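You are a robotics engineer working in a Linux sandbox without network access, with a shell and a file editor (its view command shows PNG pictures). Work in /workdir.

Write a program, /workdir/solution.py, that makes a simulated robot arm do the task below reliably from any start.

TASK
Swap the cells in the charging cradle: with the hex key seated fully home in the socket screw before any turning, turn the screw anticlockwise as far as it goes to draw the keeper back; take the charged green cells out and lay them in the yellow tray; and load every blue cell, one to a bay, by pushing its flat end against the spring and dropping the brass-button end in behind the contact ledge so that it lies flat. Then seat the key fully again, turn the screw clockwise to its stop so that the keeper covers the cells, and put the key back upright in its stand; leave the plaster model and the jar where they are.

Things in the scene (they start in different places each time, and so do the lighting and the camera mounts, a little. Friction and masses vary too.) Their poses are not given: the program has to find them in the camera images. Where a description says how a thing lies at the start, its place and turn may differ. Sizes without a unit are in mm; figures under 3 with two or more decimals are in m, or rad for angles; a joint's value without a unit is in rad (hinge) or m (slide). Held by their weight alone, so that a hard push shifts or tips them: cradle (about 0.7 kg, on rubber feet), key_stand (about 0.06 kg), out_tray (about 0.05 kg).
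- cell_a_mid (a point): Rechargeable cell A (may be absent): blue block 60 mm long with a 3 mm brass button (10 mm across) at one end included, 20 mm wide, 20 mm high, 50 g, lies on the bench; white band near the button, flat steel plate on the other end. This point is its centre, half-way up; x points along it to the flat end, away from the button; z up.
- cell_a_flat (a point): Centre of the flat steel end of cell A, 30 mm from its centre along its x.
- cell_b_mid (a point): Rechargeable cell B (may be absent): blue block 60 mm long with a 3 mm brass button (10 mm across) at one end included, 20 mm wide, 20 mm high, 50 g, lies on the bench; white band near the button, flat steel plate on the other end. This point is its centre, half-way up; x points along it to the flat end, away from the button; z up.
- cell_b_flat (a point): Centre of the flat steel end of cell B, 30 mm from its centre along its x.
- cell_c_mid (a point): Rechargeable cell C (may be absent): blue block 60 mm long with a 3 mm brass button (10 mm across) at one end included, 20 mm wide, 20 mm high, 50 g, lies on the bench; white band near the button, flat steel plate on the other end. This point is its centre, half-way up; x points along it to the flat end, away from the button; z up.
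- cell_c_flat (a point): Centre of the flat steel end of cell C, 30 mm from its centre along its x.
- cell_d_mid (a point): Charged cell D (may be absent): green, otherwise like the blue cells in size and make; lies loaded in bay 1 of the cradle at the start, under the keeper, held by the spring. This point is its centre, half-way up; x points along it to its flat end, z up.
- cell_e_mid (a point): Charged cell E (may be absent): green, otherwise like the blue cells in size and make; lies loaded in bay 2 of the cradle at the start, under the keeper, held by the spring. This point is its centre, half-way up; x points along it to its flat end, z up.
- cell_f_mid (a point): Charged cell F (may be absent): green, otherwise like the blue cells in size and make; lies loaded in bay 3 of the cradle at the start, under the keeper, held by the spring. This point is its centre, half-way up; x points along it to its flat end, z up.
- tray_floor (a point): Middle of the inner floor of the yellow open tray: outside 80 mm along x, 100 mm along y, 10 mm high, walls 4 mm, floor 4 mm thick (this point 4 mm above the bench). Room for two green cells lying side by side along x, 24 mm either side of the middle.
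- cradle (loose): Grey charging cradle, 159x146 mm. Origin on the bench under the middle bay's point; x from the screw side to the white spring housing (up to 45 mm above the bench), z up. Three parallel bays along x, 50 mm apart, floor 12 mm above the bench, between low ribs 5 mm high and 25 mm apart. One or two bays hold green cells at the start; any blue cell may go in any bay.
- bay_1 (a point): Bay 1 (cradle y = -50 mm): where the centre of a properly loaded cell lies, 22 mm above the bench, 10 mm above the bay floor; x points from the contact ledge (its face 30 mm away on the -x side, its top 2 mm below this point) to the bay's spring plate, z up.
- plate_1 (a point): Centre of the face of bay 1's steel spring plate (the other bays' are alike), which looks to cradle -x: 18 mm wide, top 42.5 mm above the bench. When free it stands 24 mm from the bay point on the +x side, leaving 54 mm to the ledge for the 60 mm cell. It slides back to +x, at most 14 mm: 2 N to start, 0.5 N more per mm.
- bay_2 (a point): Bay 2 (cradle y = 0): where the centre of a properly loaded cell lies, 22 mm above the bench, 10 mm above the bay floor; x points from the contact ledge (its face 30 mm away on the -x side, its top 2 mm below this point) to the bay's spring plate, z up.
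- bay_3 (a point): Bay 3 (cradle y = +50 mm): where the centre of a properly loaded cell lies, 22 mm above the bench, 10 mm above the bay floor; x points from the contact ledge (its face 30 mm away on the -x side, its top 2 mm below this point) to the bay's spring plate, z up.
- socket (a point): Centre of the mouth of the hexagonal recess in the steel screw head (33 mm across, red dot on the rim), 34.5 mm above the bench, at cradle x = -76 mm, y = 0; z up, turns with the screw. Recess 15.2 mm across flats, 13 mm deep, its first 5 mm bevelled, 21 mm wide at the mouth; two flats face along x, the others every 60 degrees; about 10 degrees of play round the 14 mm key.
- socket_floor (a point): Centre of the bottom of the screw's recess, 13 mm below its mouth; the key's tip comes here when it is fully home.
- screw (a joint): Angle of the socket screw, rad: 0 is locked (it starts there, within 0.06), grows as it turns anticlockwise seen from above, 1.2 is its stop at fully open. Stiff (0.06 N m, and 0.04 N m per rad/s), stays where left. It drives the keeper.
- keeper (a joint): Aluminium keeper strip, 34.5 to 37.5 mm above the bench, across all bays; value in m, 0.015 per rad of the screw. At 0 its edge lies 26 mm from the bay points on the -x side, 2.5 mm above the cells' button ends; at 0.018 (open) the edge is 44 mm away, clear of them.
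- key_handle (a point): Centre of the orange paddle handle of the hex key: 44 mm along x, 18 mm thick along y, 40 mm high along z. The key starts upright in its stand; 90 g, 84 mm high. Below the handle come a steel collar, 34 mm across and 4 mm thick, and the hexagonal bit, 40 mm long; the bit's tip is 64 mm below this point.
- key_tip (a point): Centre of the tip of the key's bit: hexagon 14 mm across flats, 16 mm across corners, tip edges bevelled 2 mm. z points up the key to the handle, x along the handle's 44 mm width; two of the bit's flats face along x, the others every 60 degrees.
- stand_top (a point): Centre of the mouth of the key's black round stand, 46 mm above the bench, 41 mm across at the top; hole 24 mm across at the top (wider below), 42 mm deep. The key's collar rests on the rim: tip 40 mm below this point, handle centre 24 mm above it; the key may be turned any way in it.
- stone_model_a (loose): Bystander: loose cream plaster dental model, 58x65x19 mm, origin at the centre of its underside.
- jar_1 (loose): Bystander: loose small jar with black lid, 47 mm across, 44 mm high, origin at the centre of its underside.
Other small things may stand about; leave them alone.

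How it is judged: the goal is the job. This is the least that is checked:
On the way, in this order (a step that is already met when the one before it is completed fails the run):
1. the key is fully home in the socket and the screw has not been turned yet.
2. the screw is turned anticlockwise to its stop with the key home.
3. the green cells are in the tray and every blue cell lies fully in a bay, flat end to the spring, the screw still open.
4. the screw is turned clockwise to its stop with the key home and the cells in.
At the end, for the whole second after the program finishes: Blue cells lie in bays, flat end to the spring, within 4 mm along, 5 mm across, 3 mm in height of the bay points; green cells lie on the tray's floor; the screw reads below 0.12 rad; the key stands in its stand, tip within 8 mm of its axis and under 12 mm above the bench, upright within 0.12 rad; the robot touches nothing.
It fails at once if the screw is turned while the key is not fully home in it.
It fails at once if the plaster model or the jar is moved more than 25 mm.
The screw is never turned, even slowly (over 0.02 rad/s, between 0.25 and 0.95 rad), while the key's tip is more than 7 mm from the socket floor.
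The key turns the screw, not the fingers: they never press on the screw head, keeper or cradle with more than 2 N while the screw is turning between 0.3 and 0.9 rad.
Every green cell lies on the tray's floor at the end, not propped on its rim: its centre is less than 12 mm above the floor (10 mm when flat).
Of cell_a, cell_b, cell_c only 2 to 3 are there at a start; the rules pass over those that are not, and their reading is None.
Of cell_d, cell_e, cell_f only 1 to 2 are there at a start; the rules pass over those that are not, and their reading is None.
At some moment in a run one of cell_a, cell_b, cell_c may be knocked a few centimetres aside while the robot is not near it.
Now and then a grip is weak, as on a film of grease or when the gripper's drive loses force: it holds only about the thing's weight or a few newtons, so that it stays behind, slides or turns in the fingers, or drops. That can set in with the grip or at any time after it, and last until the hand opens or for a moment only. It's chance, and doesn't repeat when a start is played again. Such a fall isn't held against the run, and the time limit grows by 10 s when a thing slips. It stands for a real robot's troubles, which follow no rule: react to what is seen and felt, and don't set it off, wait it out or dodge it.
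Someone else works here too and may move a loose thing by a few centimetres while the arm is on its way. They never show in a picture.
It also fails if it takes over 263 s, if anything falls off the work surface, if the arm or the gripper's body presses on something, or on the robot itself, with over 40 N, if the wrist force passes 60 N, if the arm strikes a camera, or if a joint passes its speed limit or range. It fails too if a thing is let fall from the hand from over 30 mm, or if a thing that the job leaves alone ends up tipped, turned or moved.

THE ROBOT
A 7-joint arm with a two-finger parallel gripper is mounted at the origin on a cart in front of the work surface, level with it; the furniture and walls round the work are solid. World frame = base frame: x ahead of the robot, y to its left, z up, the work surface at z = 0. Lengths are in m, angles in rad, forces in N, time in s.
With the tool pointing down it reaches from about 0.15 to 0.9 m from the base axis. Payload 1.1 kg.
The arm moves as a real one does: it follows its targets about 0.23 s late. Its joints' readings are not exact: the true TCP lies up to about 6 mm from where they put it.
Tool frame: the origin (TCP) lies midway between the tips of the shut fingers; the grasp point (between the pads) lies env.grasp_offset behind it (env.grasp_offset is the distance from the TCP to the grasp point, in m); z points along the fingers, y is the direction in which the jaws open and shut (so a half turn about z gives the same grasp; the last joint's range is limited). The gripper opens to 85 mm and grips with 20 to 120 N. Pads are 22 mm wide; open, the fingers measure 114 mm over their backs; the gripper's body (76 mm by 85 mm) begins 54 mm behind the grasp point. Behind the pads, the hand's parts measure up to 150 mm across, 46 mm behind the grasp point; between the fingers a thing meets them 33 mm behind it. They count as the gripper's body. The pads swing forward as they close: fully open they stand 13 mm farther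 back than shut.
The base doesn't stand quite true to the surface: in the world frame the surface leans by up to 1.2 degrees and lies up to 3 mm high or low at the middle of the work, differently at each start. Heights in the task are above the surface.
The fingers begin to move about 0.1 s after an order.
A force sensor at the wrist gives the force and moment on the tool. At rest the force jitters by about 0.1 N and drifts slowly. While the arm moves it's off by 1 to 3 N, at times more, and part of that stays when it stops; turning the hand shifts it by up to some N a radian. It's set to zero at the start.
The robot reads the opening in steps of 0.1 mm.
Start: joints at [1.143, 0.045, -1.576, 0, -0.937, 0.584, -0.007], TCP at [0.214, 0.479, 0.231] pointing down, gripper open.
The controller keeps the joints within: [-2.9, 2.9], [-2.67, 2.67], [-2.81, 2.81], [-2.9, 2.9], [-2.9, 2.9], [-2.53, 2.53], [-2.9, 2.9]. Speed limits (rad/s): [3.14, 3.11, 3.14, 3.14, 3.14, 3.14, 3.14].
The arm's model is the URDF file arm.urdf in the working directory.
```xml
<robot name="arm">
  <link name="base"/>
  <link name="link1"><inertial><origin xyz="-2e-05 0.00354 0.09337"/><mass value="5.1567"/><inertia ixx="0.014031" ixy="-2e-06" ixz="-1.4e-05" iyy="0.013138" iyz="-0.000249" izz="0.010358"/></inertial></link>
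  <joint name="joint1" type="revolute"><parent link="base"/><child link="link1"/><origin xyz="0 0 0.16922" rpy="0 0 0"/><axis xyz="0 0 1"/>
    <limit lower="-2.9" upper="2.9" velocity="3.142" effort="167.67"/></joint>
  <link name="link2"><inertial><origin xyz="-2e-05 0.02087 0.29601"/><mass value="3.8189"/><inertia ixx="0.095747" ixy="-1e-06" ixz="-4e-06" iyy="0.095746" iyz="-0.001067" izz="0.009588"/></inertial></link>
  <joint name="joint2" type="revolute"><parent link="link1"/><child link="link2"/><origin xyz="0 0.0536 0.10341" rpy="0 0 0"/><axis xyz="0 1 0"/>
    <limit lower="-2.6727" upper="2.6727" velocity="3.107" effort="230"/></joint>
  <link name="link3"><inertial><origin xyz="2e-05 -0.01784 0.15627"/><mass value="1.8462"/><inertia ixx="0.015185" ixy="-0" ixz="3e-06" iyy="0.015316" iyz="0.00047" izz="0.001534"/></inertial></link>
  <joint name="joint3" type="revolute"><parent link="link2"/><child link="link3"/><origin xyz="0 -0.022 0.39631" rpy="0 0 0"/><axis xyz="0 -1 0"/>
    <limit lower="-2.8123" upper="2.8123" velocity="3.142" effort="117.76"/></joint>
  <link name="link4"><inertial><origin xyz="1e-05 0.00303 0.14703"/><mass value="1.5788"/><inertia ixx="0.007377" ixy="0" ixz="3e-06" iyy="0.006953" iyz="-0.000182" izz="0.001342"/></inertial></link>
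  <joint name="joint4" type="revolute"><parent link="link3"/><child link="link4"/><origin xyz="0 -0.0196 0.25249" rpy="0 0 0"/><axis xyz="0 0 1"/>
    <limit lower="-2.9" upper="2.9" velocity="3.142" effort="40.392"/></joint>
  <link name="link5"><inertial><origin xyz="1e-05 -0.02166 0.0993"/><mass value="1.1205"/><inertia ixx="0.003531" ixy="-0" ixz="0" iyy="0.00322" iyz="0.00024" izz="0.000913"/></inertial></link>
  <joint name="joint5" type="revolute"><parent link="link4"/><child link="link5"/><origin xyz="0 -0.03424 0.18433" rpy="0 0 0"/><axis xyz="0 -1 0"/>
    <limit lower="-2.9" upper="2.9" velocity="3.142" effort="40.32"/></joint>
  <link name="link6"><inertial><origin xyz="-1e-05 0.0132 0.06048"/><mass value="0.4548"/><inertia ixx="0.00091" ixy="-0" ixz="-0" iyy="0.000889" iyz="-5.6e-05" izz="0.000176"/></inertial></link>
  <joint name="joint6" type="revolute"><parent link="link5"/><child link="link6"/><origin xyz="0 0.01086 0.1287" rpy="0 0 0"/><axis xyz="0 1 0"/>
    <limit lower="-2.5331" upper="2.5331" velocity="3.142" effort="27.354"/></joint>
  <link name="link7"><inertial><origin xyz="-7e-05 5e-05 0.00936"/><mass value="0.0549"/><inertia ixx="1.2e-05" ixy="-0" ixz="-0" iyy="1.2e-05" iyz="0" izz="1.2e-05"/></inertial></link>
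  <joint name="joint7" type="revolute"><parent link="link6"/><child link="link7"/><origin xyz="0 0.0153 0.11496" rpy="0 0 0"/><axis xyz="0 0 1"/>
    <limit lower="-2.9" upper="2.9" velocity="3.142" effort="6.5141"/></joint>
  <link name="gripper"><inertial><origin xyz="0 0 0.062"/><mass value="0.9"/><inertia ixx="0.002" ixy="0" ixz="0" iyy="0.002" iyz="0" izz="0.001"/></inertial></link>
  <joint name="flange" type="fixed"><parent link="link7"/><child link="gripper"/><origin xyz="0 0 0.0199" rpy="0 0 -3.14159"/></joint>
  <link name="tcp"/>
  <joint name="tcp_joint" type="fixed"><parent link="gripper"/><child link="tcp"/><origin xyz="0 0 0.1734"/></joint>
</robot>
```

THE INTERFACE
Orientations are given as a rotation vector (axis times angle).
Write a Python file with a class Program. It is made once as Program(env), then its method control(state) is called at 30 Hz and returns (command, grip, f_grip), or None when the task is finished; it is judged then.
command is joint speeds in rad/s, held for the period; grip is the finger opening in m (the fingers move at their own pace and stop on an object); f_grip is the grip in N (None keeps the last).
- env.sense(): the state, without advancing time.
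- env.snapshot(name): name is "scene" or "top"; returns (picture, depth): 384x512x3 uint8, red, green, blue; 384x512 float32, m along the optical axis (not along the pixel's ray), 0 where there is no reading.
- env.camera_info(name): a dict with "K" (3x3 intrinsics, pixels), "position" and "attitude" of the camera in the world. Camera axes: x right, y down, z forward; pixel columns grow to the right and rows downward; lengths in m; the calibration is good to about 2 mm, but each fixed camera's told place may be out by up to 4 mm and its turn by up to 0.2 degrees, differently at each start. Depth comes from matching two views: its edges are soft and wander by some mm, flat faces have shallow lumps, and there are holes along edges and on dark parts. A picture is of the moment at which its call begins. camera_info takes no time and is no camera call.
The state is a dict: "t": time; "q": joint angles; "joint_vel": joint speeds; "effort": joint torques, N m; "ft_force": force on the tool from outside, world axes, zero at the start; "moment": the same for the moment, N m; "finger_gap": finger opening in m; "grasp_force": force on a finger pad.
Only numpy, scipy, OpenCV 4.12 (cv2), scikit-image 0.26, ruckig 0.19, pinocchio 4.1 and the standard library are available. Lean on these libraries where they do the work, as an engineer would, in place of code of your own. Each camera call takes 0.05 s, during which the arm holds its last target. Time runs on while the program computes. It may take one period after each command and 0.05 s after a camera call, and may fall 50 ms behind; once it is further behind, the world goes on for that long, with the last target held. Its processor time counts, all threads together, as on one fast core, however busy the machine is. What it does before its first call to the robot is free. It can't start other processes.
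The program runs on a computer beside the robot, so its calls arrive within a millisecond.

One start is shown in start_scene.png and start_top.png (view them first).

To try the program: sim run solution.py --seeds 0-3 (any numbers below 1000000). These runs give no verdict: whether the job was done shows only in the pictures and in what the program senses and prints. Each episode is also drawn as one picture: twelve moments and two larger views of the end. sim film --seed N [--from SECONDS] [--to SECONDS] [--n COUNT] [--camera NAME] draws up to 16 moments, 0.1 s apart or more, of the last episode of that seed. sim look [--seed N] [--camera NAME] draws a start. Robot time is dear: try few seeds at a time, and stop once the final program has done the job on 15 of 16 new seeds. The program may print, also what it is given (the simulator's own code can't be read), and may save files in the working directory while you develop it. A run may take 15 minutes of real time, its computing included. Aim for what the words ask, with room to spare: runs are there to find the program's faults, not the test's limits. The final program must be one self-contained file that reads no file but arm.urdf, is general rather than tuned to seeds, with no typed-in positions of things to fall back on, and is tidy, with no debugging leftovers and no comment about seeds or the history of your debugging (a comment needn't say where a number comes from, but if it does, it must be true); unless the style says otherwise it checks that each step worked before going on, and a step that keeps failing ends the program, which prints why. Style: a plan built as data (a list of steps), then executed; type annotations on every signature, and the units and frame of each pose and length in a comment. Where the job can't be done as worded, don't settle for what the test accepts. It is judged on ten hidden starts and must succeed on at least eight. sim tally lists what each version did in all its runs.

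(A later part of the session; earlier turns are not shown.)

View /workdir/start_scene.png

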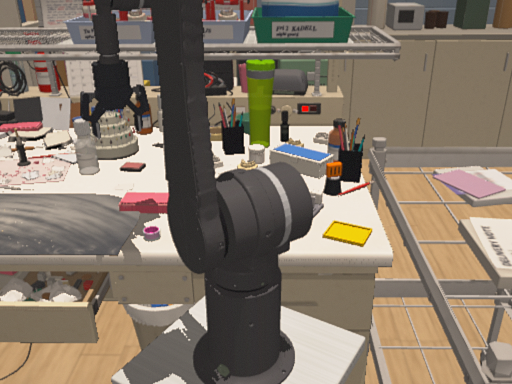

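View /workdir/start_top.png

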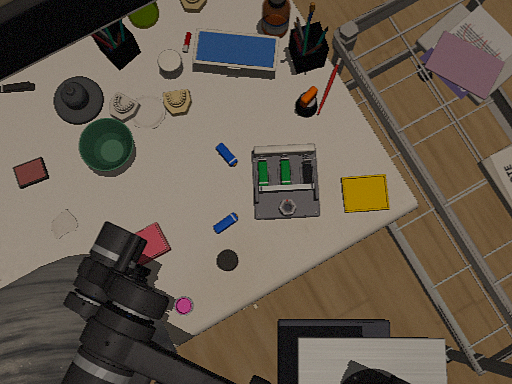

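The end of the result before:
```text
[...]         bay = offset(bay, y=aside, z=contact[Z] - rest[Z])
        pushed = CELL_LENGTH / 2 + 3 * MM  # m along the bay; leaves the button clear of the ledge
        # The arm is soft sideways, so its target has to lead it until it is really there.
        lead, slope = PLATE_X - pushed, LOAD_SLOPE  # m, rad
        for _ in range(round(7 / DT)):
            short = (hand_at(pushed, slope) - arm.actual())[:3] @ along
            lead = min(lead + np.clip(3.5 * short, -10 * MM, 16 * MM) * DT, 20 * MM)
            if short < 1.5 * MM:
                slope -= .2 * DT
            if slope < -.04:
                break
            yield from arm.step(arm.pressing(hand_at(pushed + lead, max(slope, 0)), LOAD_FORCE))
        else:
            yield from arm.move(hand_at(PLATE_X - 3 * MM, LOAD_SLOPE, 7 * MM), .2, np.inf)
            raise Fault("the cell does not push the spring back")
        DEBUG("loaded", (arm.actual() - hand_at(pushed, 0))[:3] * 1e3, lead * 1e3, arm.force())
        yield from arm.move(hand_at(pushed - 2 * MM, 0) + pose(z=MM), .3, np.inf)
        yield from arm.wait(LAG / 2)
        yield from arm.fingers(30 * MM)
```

```bash
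cd /workdir && sed -n 323,333p dev/a_vision.py; ls dev/runs; cat dev/last.log; cat dev/runs/*.txt; cat dev/lib.py
```

```text
    counts = np.bincount((pixel * len(labels) + canvas).ravel(), minlength=shape[0] * shape[1] * len(labels))
    colours = [np.multiply(COLOURS[facing[0]], shade) for facing, shade in zip(labels, shades)]
    return counts.reshape(-1, len(labels)).astype(np.float32) / fine ** 2, np.array(colours)


def fit(picture: Picture, model: Callable[[Array], list[Solid]], starts: Sequence[Any], steps: Any,
        channels: Sequence[str], around: Optional[Array] = None, ignore: Optional[Array] = None,
        silhouette: bool = False) -> tuple[Array, float]:
    """Fit a model's parameters to the picture; returns them and the share of contrast explained.

    The best of starts is refined; steps are changes of the parameters that move the model by about
1799224774319.pkl
1799224774319.txt
1799224774467.pkl
1799224774467.txt
seed 0: ran (162.55 s, 7.2 s of it while the program computed)
  peaks (forces smoothed over 0.04 s; joint_speed as a share of its limit): {'wrist_N': 29.45, 'joint_speed': 0.73}; upsets: ['cell_a knocked at 46.3 s']
  printed:
    dev/runs/1799224774319
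       1.5 s  match the arm to the camera
      13.3 s  open the keeper
      48.1 s  lay green cell 1 in the tray
      61.3 s  load blue cell 1
      81.3 s  load blue cell 2
     102.8 s  load blue cell 3
     124.8 s  shut the keeper
     160.4 s  finished
seed 1: ran (156.43 s, 5.92 s of it while the program computed)
  peaks (forces smoothed over 0.04 s; joint_speed as a share of its limit): {'wrist_N': 38.67, 'joint_speed': 0.73}; upsets: ['cell_b knocked at 38.7 s']
  printed:
    dev/runs/1799224774467
       1.6 s  match the arm to the camera
      13.2 s  open the keeper
      47.6 s  lay green cell 1 in the tray
      61.7 s  load blue cell 1
      70.2 s    the cell sits badly in the fingers
      78.3 s  load blue cell 1
      98.5 s  load blue cell 2
     119.8 s  shut the keeper
     154.3 s  finished
seed 0 drawn, picture: /workdir/pics/film_19_0.png
seed 1 drawn, picture: /workdir/pics/film_19_1.png
2 run
        1.5 cradle [0.0201, 0.052] 0.0006 -0.0121 0.8198
        1.5 blue [0.3869, 0.3859, 0.01, 3.4424, 0.0, 0.0] 0.9737 0.8973 0.8752
        1.5 blue [0.4548, 0.4325, 0.01, 1.7903, 0.0, 0.0] 0.9441 0.9685 0.792
        1.5 blue [0.5277, 0.4416, 0.01, 2.9578, 0.0, 0.0] 0.9733 0.9763 0.7994
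        1.5 green [0.4972, 0.1939, 0.022, 6.0868, 0.0, 0.0] 0.8963 0.8783 0.9611
        1.5 key [0.6737, 0.2566, 0.006, 0.0123, 0.0, 0.0] 0.9697
        1.5 stand [0.6736, 0.2561] 0.7355 0.9794
        1.5 survey [[2.0759, 0.3524]] []
1.5 match the arm to the camera
        10.4 tips [0.002, -0.0014] 0.9372
        10.4 tips [0.002, -0.0014] 0.9496
        10.4 shift [0.384, 0.316, 0.0, 0.0, 0.0, 0.0] [1.9662, -1.4443, 7.9189]
        13.3 cradle [-0.0216, -0.0237] -0.0003 -0.0102 0.8194
        13.3 blue [0.387, 0.3859, 0.01, 3.4427, 0.0, 0.0] 0.9733 0.8948 0.8299
        13.3 blue [0.4549, 0.4325, 0.01, 1.79, 0.0, 0.0] 0.9427 0.9685 0.7922
        13.3 blue [0.5278, 0.4416, 0.01, 2.9591, 0.0, 0.0] 0.974 0.9763 0.8266
        13.3 green [0.4975, 0.1939, 0.022, 6.0869, 0.0, 0.0] 0.8952 0.8671 0.9353
        13.3 key [0.6739, 0.2566, 0.006, 0.0153, 0.0, 0.0] 0.9649
        13.3 stand [0.6733, 0.2561] 0.7407 0.9794
        13.3 survey [[2.3772, 0.412]] []
13.3 open the keeper
        16.7 key [0.6738, 0.2567, 0.006, 0.0116, 0.0, 0.0] 0.9693
        20.9 grasp 17.228 58.8612 [-0.3464, -0.1962, 2.1709]
        24.1 grip orange [-0.9432, -1.0104, -0.028] 0.8485
        24.1 cradle [-0.0052, -0.1854] 0.0017 -0.0007 0.8229
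        29.2 peck [1.2402, 0.3611, 1.981] [-1.1957, -1.5497, 9.916]
        33.5 stop -0.007 0.0466 0.0796 [1.8161, -0.6757, 2.0046]
        34.7 socket error [-2.1593, 0.5572] [-1.1564, -0.0847, 7.1924] 0.0088
        35.8 out [-0.1927, 0.2767, 0.2382]
        38.2 grip orange [-1.261, 0.2098, -0.029] 0.8283
        38.2 stand [0.6728, 0.2559] 0.7854 0.8885
        38.2 stand moved [-0.5144, -0.1886]
        43.9 stow [0.6109, 0.0993, 0.0861]
        48.1 cradle [0.2442, 0.09] 0.0008 1.2076 0.822
        48.1 blue [0.3353, 0.3971, 0.01, 3.4566, 0.0, 0.0] 0.9711 0.9143 0.8906
        48.1 blue [0.4547, 0.4325, 0.01, 1.7924, 0.0, 0.0] 0.9433 0.9685 0.7941
        48.1 blue [0.5277, 0.4417, 0.01, 2.9558, 0.0, 0.0] 0.9742 0.9763 0.7977
        48.1 green [0.4965, 0.1941, 0.022, 6.086, 0.0, 0.0] 0.8805 0.9142 0.9343
        48.1 key [0.6737, 0.2558, 0.006, 0.0173, 0.0, 0.0] 0.9704
        48.1 stand [0.6735, 0.2559] 0.7319 0.9733
        48.1 survey [[1.1042, 0.2969]] []
48.1 lay green cell 1 in the tray
        48.1 choose 6.0 [-0.006, 0.0, 0.002, 0.0, 0.0, 0.0] 0.034
        52.9 grasp 18.542 50.559 [-2.5584, -1.982, 11.0444]
        58.4 lay [0.8492, -0.2887, 3.9866]
        61.3 cradle [3.4234, 0.0651] 0.0019 1.1893 0.8248
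        61.3 cradle again [3.4234, 0.0651] 0.0019 1.1893 0.8248
        61.3 blue [0.3353, 0.3971, 0.01, 3.4562, 0.0, 0.0] 0.9717 0.9143 0.8741
        61.3 blue [0.4549, 0.4324, 0.01, 1.7881, 0.0, 0.0] 0.9427 0.9685 0.7777
        61.3 blue [0.5278, 0.4417, 0.01, 2.9608, 0.0, 0.0] 0.9737 0.9763 0.8231
        61.3 green [0.4605, -0.0014, 0.014, -0.0908, 0.0, 0.0] 0.8874 0.9202 0.8778
        61.3 key [0.6737, 0.2559, 0.006, 0.0112, 0.0, 0.0] 0.972
        61.3 stand [0.6736, 0.256] 0.7329 0.9725
        61.3 survey [] [[0.5472, -21.0776]]
61.3 load blue cell 1
        61.3 choose 6.0 [-0.006, 0.0, 0.002, 0.0, 0.0, 0.0] 0.042
        66.2 grasp 18.396 53.0098 [-1.4174, -2.3612, 11.4227]
        69.3 grip blue [0.7038, -2.7915, -0.0019] 0.7006
        69.3 cradle [0.0, 0.0] 0.0 1.1893 0.8071
        74.0 plate 0.0333 [-1.4272, 0.0468, -1.0735]
        75.2 floor [0.7347, 0.0003, 0.8546] [-4.0133, 1.2281, 5.7229]
        77.7 loaded [0.7087, -0.3909, 1.1972] 6.8886 [-14.5323, 3.5615, 14.0459]
        81.3 cradle [3.2861, -0.5761] 0.0139 1.2032 0.8303
        81.3 cradle again [3.2981, -0.5715] 0.0141 1.1972 0.8313
        81.3 blue [0.3353, 0.3971, 0.01, 3.4572, 0.0, 0.0] 0.9695 0.9143 0.8841
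        81.3 blue [0.4939, 0.1437, 0.022, 6.0953, 0.0, 0.0] 0.8652 0.948 1.0027
        81.3 blue [0.5278, 0.4417, 0.01, 2.9573, 0.0, 0.0] 0.9741 0.9763 0.8038
        81.3 green [0.4604, -0.0014, 0.014, -0.0915, 0.0, 0.0] 0.8837 0.9243 0.8647
        81.3 key [0.674, 0.2556, 0.006, 0.0139, 0.0, 0.0] 0.9683
        81.3 stand [0.6735, 0.2561] 0.7309 0.97
        81.3 survey [[0.8034, -49.1766]] [[0.3626, -21.0585]]
81.3 load blue cell 2
        81.3 choose 6.0 [-0.006, 0.0, 0.002, 0.0, 0.0, 0.0] 0.042
        86.9 grasp 18.396 52.8185 [-2.0061, -1.6132, 11.33]
        90.6 grip blue [1.847, -2.9747, 0.0063] 0.7257
        90.6 cradle [0.003, -0.0034] 0.0 1.1975 0.8231
        95.5 plate 0.9435 [-1.8262, 1.2942, -0.5648]
        96.7 floor [0.5716, 0.1418, 0.6171] [-4.4699, 1.1974, 6.175]
        99.2 loaded [0.2123, -0.8629, 1.3479] 7.8204 [-19.3117, 6.3873, 22.2264]
        102.8 cradle [4.698, -0.8039] -0.0032 1.1922 0.8241
        102.8 cradle again [4.6804, -0.8164] -0.0043 1.1958 0.8249
        102.8 blue [0.3353, 0.3971, 0.01, 3.4565, 0.0, 0.0] 0.9713 0.9143 0.8841
        102.8 blue [0.4985, 0.1422, 0.022, 6.0912, 0.0, 0.0] 0.868 0.9511 1.0596
        102.8 blue [0.5078, 0.1907, 0.022, 6.1033, 0.0, 0.0] 0.8696 0.966 0.9338
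        102.8 green [0.4604, -0.0014, 0.014, -0.0906, 0.0, 0.0] 0.887 0.9249 0.8776
        102.8 key [0.6741, 0.2556, 0.006, 0.0124, 0.0, 0.0] 0.9679
        102.8 stand [0.6736, 0.256] 0.7356 0.9691
        102.8 survey [[1.1337, -49.0149], [1.4303, 0.3774]] [[0.4215, -21.0937]]
102.8 load blue cell 3
        102.8 choose 6.0 [-0.006, 0.0, 0.002, 0.0, 0.0, 0.0] 0.042
        108.4 grasp 18.396 52.9417 [-2.0734, -1.9782, 15.8341]
        112.5 grip blue [2.4068, -2.0424, 0.0021] 0.7252
        112.5 cradle [0.4352, -0.1968] -0.0015 1.2487 0.8194
        117.4 plate 0.8868 [-1.9158, 1.2765, -0.5629]
        118.7 floor [0.5253, 0.0556, -0.4725] [-3.6594, 0.9442, 5.0641]
        121.2 loaded [0.8605, -0.8222, 1.2336] 7.0287 [-18.1322, 5.0319, 21.5464]
        124.8 cradle [3.041, -0.5634] -0.0189 1.1897 0.8317
        124.8 cradle again [3.041, -0.5634] -0.0189 1.1897 0.8317
        124.8 blue [0.5006, 0.1414, 0.022, 6.0771, 0.0, 0.0] 0.8664 0.9489 1.0733
        124.8 blue [0.5107, 0.1897, 0.022, 6.0893, 0.0, 0.0] 0.8697 0.9685 0.8931
        124.8 blue [0.5203, 0.2382, 0.022, 6.0969, 0.0, 0.0] 0.8655 0.9646 0.9449
        124.8 green [0.4604, -0.0014, 0.014, -0.0915, 0.0, 0.0] 0.8863 0.9189 0.8676
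        124.8 key [0.6737, 0.2559, 0.006, 0.0144, 0.0, 0.0] 0.9739
        124.8 stand [0.6736, 0.2561] 0.7319 0.9704
        124.8 survey [[1.2804, -48.7942], [1.4716, 0.5794], [1.0849, 49.9428]] [[0.4507, -21.0548]]
124.8 shut the keeper
        128.7 key [0.6737, 0.2559, 0.006, 0.0146, 0.0, 0.0] 0.9733
        132.9 grasp 17.228 58.8027 [-0.9287, 0.2876, 3.4231]
        136.1 grip orange [-1.5578, -0.8317, -0.005] 0.8633
        136.1 cradle [-0.0617, -0.0087] 0.0005 1.1918 0.8283
        141.1 peck [0.6511, 0.1699, 1.9132] [-0.8611, -0.5876, 6.603]
        145.5 stop -0.0181 0.0647 0.0921 [0.0397, 0.2828, 1.9055]
        146.7 socket error [-0.4995, -0.5069] [-0.2719, -1.1049, 4.7025] -0.0058
        147.8 out [-0.0988, -0.1436, 0.7283]
        150.3 grip orange [-2.241, 0.0403, -0.0227] 0.8337
        150.3 stand [0.6725, 0.256] 0.7857 0.8966
        150.3 stand moved [-1.0209, -0.1207]
        156.1 stow [0.593, 0.0979, -0.0374]
        160.4 cradle [-0.2041, 0.1212] 0.0016 -0.031 0.8335
        160.4 blue [0.5014, 0.1412, 0.022, 6.075, 0.0, 0.0] 0.8831 0.9395 0.99
        160.4 blue [0.5111, 0.1896, 0.022, 6.0898, 0.0, 0.0] 0.887 0.9295 0.9341
        160.4 blue [0.5211, 0.238, 0.022, 6.0964, 0.0, 0.0] 0.8812 0.9379 0.8879
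        160.4 green [0.4604, -0.0014, 0.014, -0.0914, 0.0, 0.0] 0.8877 0.9202 0.8459
        160.4 key [0.6734, 0.2561, 0.006, 0.0008, 0.0, 0.0] 0.9779
        160.4 stand [0.6731, 0.256] 0.7336 0.9722
        160.4 survey [[2.213, -48.9387], [1.9934, 0.4116], [2.2204, 49.8493]] [[0.4641, -21.0463]]
160.4 finished
        1.6 cradle [0.0492, -0.0028] -0.0 0.0153 0.8139
        1.6 blue [0.4497, 0.4709, 0.01, 0.5473, 0.0, 0.0] 0.9062 0.9389 0.7761
        1.6 blue [0.603, 0.3618, 0.01, 4.863, 0.0, 0.0] 0.9734 0.9673 0.7229
        1.6 green [0.5112, 0.2654, 0.022, 0.1781, 0.0, 0.0] 0.8912 0.9203 0.9021
        1.6 key [0.6666, 0.2513, 0.006, 2.9956, 0.0, 0.0] 0.9664
        1.6 stand [0.6663, 0.251] 0.75 0.9697
        1.6 survey [[1.8031, -50.1101]] []
1.6 match the arm to the camera
        10.3 tips [-0.0025, 0.0032] 0.8844
        10.3 tips [-0.0026, 0.0035] 0.943
        10.3 shift [0.358, 0.302, 0.0, 0.0, 0.0, 0.0] [-2.6109, 3.4656, -0.4987]
        13.2 cradle [-0.0337, -0.0176] -0.0003 0.0169 0.8139
        13.2 blue [0.4491, 0.4704, 0.01, 0.5425, 0.0, 0.0] 0.8876 0.9425 0.7823
        13.2 blue [0.603, 0.3617, 0.01, 4.8597, 0.0, 0.0] 0.9733 0.9673 0.7198
        13.2 green [0.5112, 0.2655, 0.022, 0.1833, 0.0, 0.0] 0.8952 0.9301 0.8893
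        13.2 key [0.6666, 0.2513, 0.006, 2.9957, 0.0, 0.0] 0.9664
        13.2 stand [0.6662, 0.251] 0.7497 0.9676
        13.2 survey [[1.7996, -50.0628]] []
13.2 open the keeper
        16.3 key [0.6664, 0.2512, 0.006, 2.9949, 0.0, 0.0] 0.9662
        20.5 grasp 17.228 58.9316 [-0.7698, -0.159, 2.8149]
        23.8 grip orange [-0.2424, -0.2, 0.0029] 0.8108
        23.8 cradle [-0.1296, 0.231] -0.0043 0.0603 0.7518
        29.1 peck [0.6239, 0.2673, 1.0736] [-0.7724, -0.8848, 6.5006]
        33.3 stop 0.012 0.0696 0.0923 [0.6075, 0.241, 1.0455]
        34.5 socket error [-0.6901, -0.3184] [0.0831, -0.1387, 8.4705] 0.0076
        35.6 out [0.0589, -0.032, 0.2921]
        38.0 grip orange [-0.6567, 0.7073, -0.0139] 0.7407
        38.0 stand [0.666, 0.2509] 0.7806 0.9274
        38.0 stand moved [-0.2522, -0.0239]
        43.7 stow [0.5909, 0.0923, 0.0127]
        47.6 cradle [0.3031, 0.0395] -0.0 1.2424 0.8214
        47.6 blue [0.45, 0.471, 0.01, 0.5337, 0.0, 0.0] 0.9009 0.9466 0.778
        47.6 blue [0.5732, 0.4018, 0.01, 4.8734, 0.0, 0.0] 0.973 0.9518 0.7843
        47.6 green [0.5107, 0.2653, 0.022, 0.182, 0.0, 0.0] 0.8864 0.9512 0.8945
        47.6 key [0.6676, 0.2509, 0.006, -0.0179, 0.0, 0.0] 0.9524
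        47.6 stand [0.6662, 0.2509] 0.7414 0.9722
        47.6 survey [[0.9967, -50.1288]] []
47.6 lay green cell 1 in the tray
        47.6 choose 6.0 [-0.006, 0.0, 0.002, 0.0, 0.0, 0.0] 0.042
        52.8 grasp 18.542 51.7224 [-2.717, -0.7186, 9.0968]
        58.7 lay [0.6678, -0.1721, 1.8001]
        61.7 cradle [1.8721, -0.4975] 0.0199 1.2455 0.8226
        61.7 blue [0.4491, 0.4704, 0.01, 0.548, 0.0, 0.0] 0.8914 0.9394 0.8009
        61.7 blue [0.5732, 0.4018, 0.01, 4.8738, 0.0, 0.0] 0.9709 0.9518 0.7826
        61.7 green [0.4313, 0.0273, 0.014, -0.0091, 0.0, 0.0] 0.8882 0.9842 0.7476
        61.7 key [0.6676, 0.2509, 0.006, -0.0142, 0.0, 0.0] 0.9781
        61.7 stand [0.6662, 0.2509] 0.7411 0.9729
        61.7 survey [] [[-1.3198, -21.9621]]
61.7 load blue cell 1
        61.7 choose 4.0284 [0.016, 0.0, 0.002, 0.0, 0.0, 0.0] 0.042
        67.0 grasp 18.396 52.5867 [-2.304, -1.5819, 10.7678]
        70.2 grip blue [-0.2701, -3.209, 0.0234] 0.879
70.2   the cell sits badly in the fingers
        75.3 lay [0.7068, 0.0647, -0.7811]
        78.3 cradle [-0.0354, -0.0214] -0.0001 1.2408 0.8222
        78.3 blue [0.4497, 0.4708, 0.01, 0.5483, 0.0, 0.0] 0.9055 0.9461 0.7787
        78.3 blue [0.5145, 0.1866, 0.01, -0.0007, 0.0, 0.0] 0.89 0.9671 0.9751
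        78.3 green [0.4314, 0.0272, 0.014, -0.0141, 0.0, 0.0] 0.8894 0.9848 0.7924
        78.3 key [0.6666, 0.251, 0.006, -0.0107, 0.0, 0.0] 0.9704
        78.3 stand [0.6662, 0.251] 0.7389 0.9698
        78.3 survey [] [[-1.2031, -22.0452]]
78.3 load blue cell 1
        78.3 choose 6.0 [-0.006, 0.0, 0.002, 0.0, 0.0, 0.0] 0.042
        82.8 grasp 18.542 53.4214 [-2.8372, -0.431, 14.0103]
        85.7 grip blue [-0.4658, -0.0089, -0.0193] 0.8476
        85.7 cradle [-0.0007, 0.0] 0.0 1.2409 0.7428
        90.5 plate 1.3467 [-1.2013, -0.3954, -0.8183]
        91.9 floor [0.6658, -0.0114, -1.6784] [-3.6727, -0.6221, 5.4285]
        94.9 loaded [1.8249, -0.0513, 1.4765] 8.9393 [-20.7756, -1.1212, 21.9033]
        98.5 cradle [3.1337, -0.3984] 0.0172 1.2357 0.8161
        98.5 cradle again [3.1893, -0.3285] 0.0169 1.2385 0.8172
        98.5 blue [0.4491, 0.4707, 0.01, 0.5488, 0.0, 0.0] 0.8973 0.9425 0.7996
        98.5 blue [0.5175, 0.2659, 0.022, 0.2105, 0.0, 0.0] 0.8775 0.9544 0.871
        98.5 green [0.4312, 0.0272, 0.014, -0.0122, 0.0, 0.0] 0.891 0.9842 0.7383
        98.5 key [0.6672, 0.251, 0.006, -0.0084, 0.0, 0.0] 0.9556
        98.5 stand [0.6663, 0.2509] 0.7445 0.9725
        98.5 survey [[0.9103, -50.1244]] [[-1.4121, -22.0524]]
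98.5 load blue cell 2
        98.5 choose 6.0 [-0.006, 0.0, 0.002, 0.0, 0.0, 0.0] 0.042
        103.7 grasp 18.396 52.563 [-1.9019, -1.9307, 12.0789]
        106.5 grip blue [-0.4051, -3.3756, -0.0239] 0.8469
        106.5 cradle [0.1705, 0.3391] 0.0048 1.2691 0.6853
        111.6 plate 1.3452 [-1.3859, -0.7476, -0.75]
        113.1 floor [0.5001, -0.1084, -2.907] [-3.729, -0.6522, 5.0656]
        116.1 loaded [-0.2017, -0.5446, 1.5944] 13.8596 [-30.4113, -2.7866, 29.4078]
        119.8 cradle [0.0098, 0.0721] -0.0001 1.2624 0.8167
        119.8 blue [0.5064, 0.3143, 0.022, 0.2174, 0.0, 0.0] 0.8798 0.9762 0.8514
        119.8 blue [0.5174, 0.2659, 0.022, 0.2101, 0.0, 0.0] 0.8831 0.9493 0.8737
        119.8 green [0.4316, 0.0272, 0.014, -0.0095, 0.0, 0.0] 0.8923 0.9835 0.7567
        119.8 key [0.6674, 0.251, 0.006, -0.0093, 0.0, 0.0] 0.9519
        119.8 stand [0.6662, 0.251] 0.7455 0.9725
        119.8 survey [[0.4263, -0.4821], [0.8794, -50.1799]] [[-1.03, -22.0253]]
119.8 shut the keeper
        122.9 key [0.6672, 0.2509, 0.006, -0.018, 0.0, 0.0] 0.9624
        127.1 grasp 17.228 59.0434 [-0.6675, -0.0919, 3.9961]
        130.3 grip orange [-1.804, -0.2976, 0.0228] 0.8349
        130.3 cradle [-0.4932, 0.2205] -0.0029 1.2118 0.7549
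        135.6 peck [0.6691, 0.2873, 1.0945] [-0.6526, -0.6956, 6.5754]
        140.0 stop -0.0004 0.0691 0.099 [0.372, -1.4208, 0.9584]
        141.2 socket error [-0.6043, 1.203] [0.1432, 0.3881, 11.3316] -0.0365
        142.3 out [0.0236, 0.0365, 0.111]
        144.8 grip orange [-1.6023, 0.4478, -0.0288] 0.6709
        144.8 stand [0.6655, 0.2508] 0.7833 0.9249
        144.8 stand moved [-0.6661, -0.2033]
        150.5 stow [0.58, 0.0883, 0.2087]
        154.3 cradle [-0.2788, -0.0165] 0.0011 0.0193 0.8111
        154.3 blue [0.507, 0.3145, 0.022, 0.2201, 0.0, 0.0] 0.8965 0.9555 0.8278
        154.3 blue [0.518, 0.2659, 0.022, 0.2079, 0.0, 0.0] 0.8974 0.916 0.8945
        154.3 green [0.4313, 0.0272, 0.014, -0.0124, 0.0, 0.0] 0.8892 0.9835 0.7782
        154.3 key [0.6665, 0.2502, 0.006, 0.0168, 0.0, 0.0] 0.9634
        154.3 stand [0.6663, 0.2509] 0.7364 0.9748
        154.3 survey [[1.3764, -0.4542], [1.6556, -50.2252]] [[-1.2875, -22.0652]]
154.3 finished
import pickle,glob,sys,numpy as np,cv2
sys.path.insert(0,'dev')
src=''.join(open('dev/'+f).read() for f in ('a_vision.py','b_scene.py','c_task.py'))
exec(src)
np.set_printoptions(precision=4,suppress=True,linewidth=200)
def DEBUG(*a): print('    ',*[np.round(x,4) if not isinstance(x,str) and x is not None else x for x in a])
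def load(name):
    f=sorted(glob.glob('dev/runs/*.pkl'))[name] if isinstance(name,int) else glob.glob('dev/runs/*%s.pkl'%name)[0]
    d=pickle.load(open(f,'rb')); cam=Camera.__new__(Camera); vars(cam).update(d['cam'])
    for p in d['pics']: p['pic']=Picture(cam,p['rgb'].astype('f4'),p['points'].astype('f8'),p['hidden'])
    return d
def overlay(pic,solids,c,S=640,f=5,text=''):
    uv=pic.camera.project(np.asarray(c,float)); M=np.array([[f,0,S/2-f*uv[0]],[0,f,S/2-f*uv[1]]])
    o=cv2.warpAffine((np.sqrt(pic.rgb[...,::-1].clip(0))*220).clip(0,255).astype('u1'),M,(S,S),flags=cv2.INTER_CUBIC)
    for s in solids:
        p=pic.camera.project(s.corners)@M[:,:2].T+M[:,2]
        cv2.polylines(o,[cv2.convexHull((p*16).astype(np.int32))],True,(255,0,255),1,cv2.LINE_AA,4)
    cv2.putText(o,text,(5,20),0,.6,(0,0,255),2)
    return o
def sheet(ims,n,name='pics/a.png'):
    ims=ims+[ims[0]*0]*(-len(ims)%n)
    cv2.imwrite(name,np.vstack([np.hstack(ims[i:i+n]) for i in range(0,len(ims),n)]))
```

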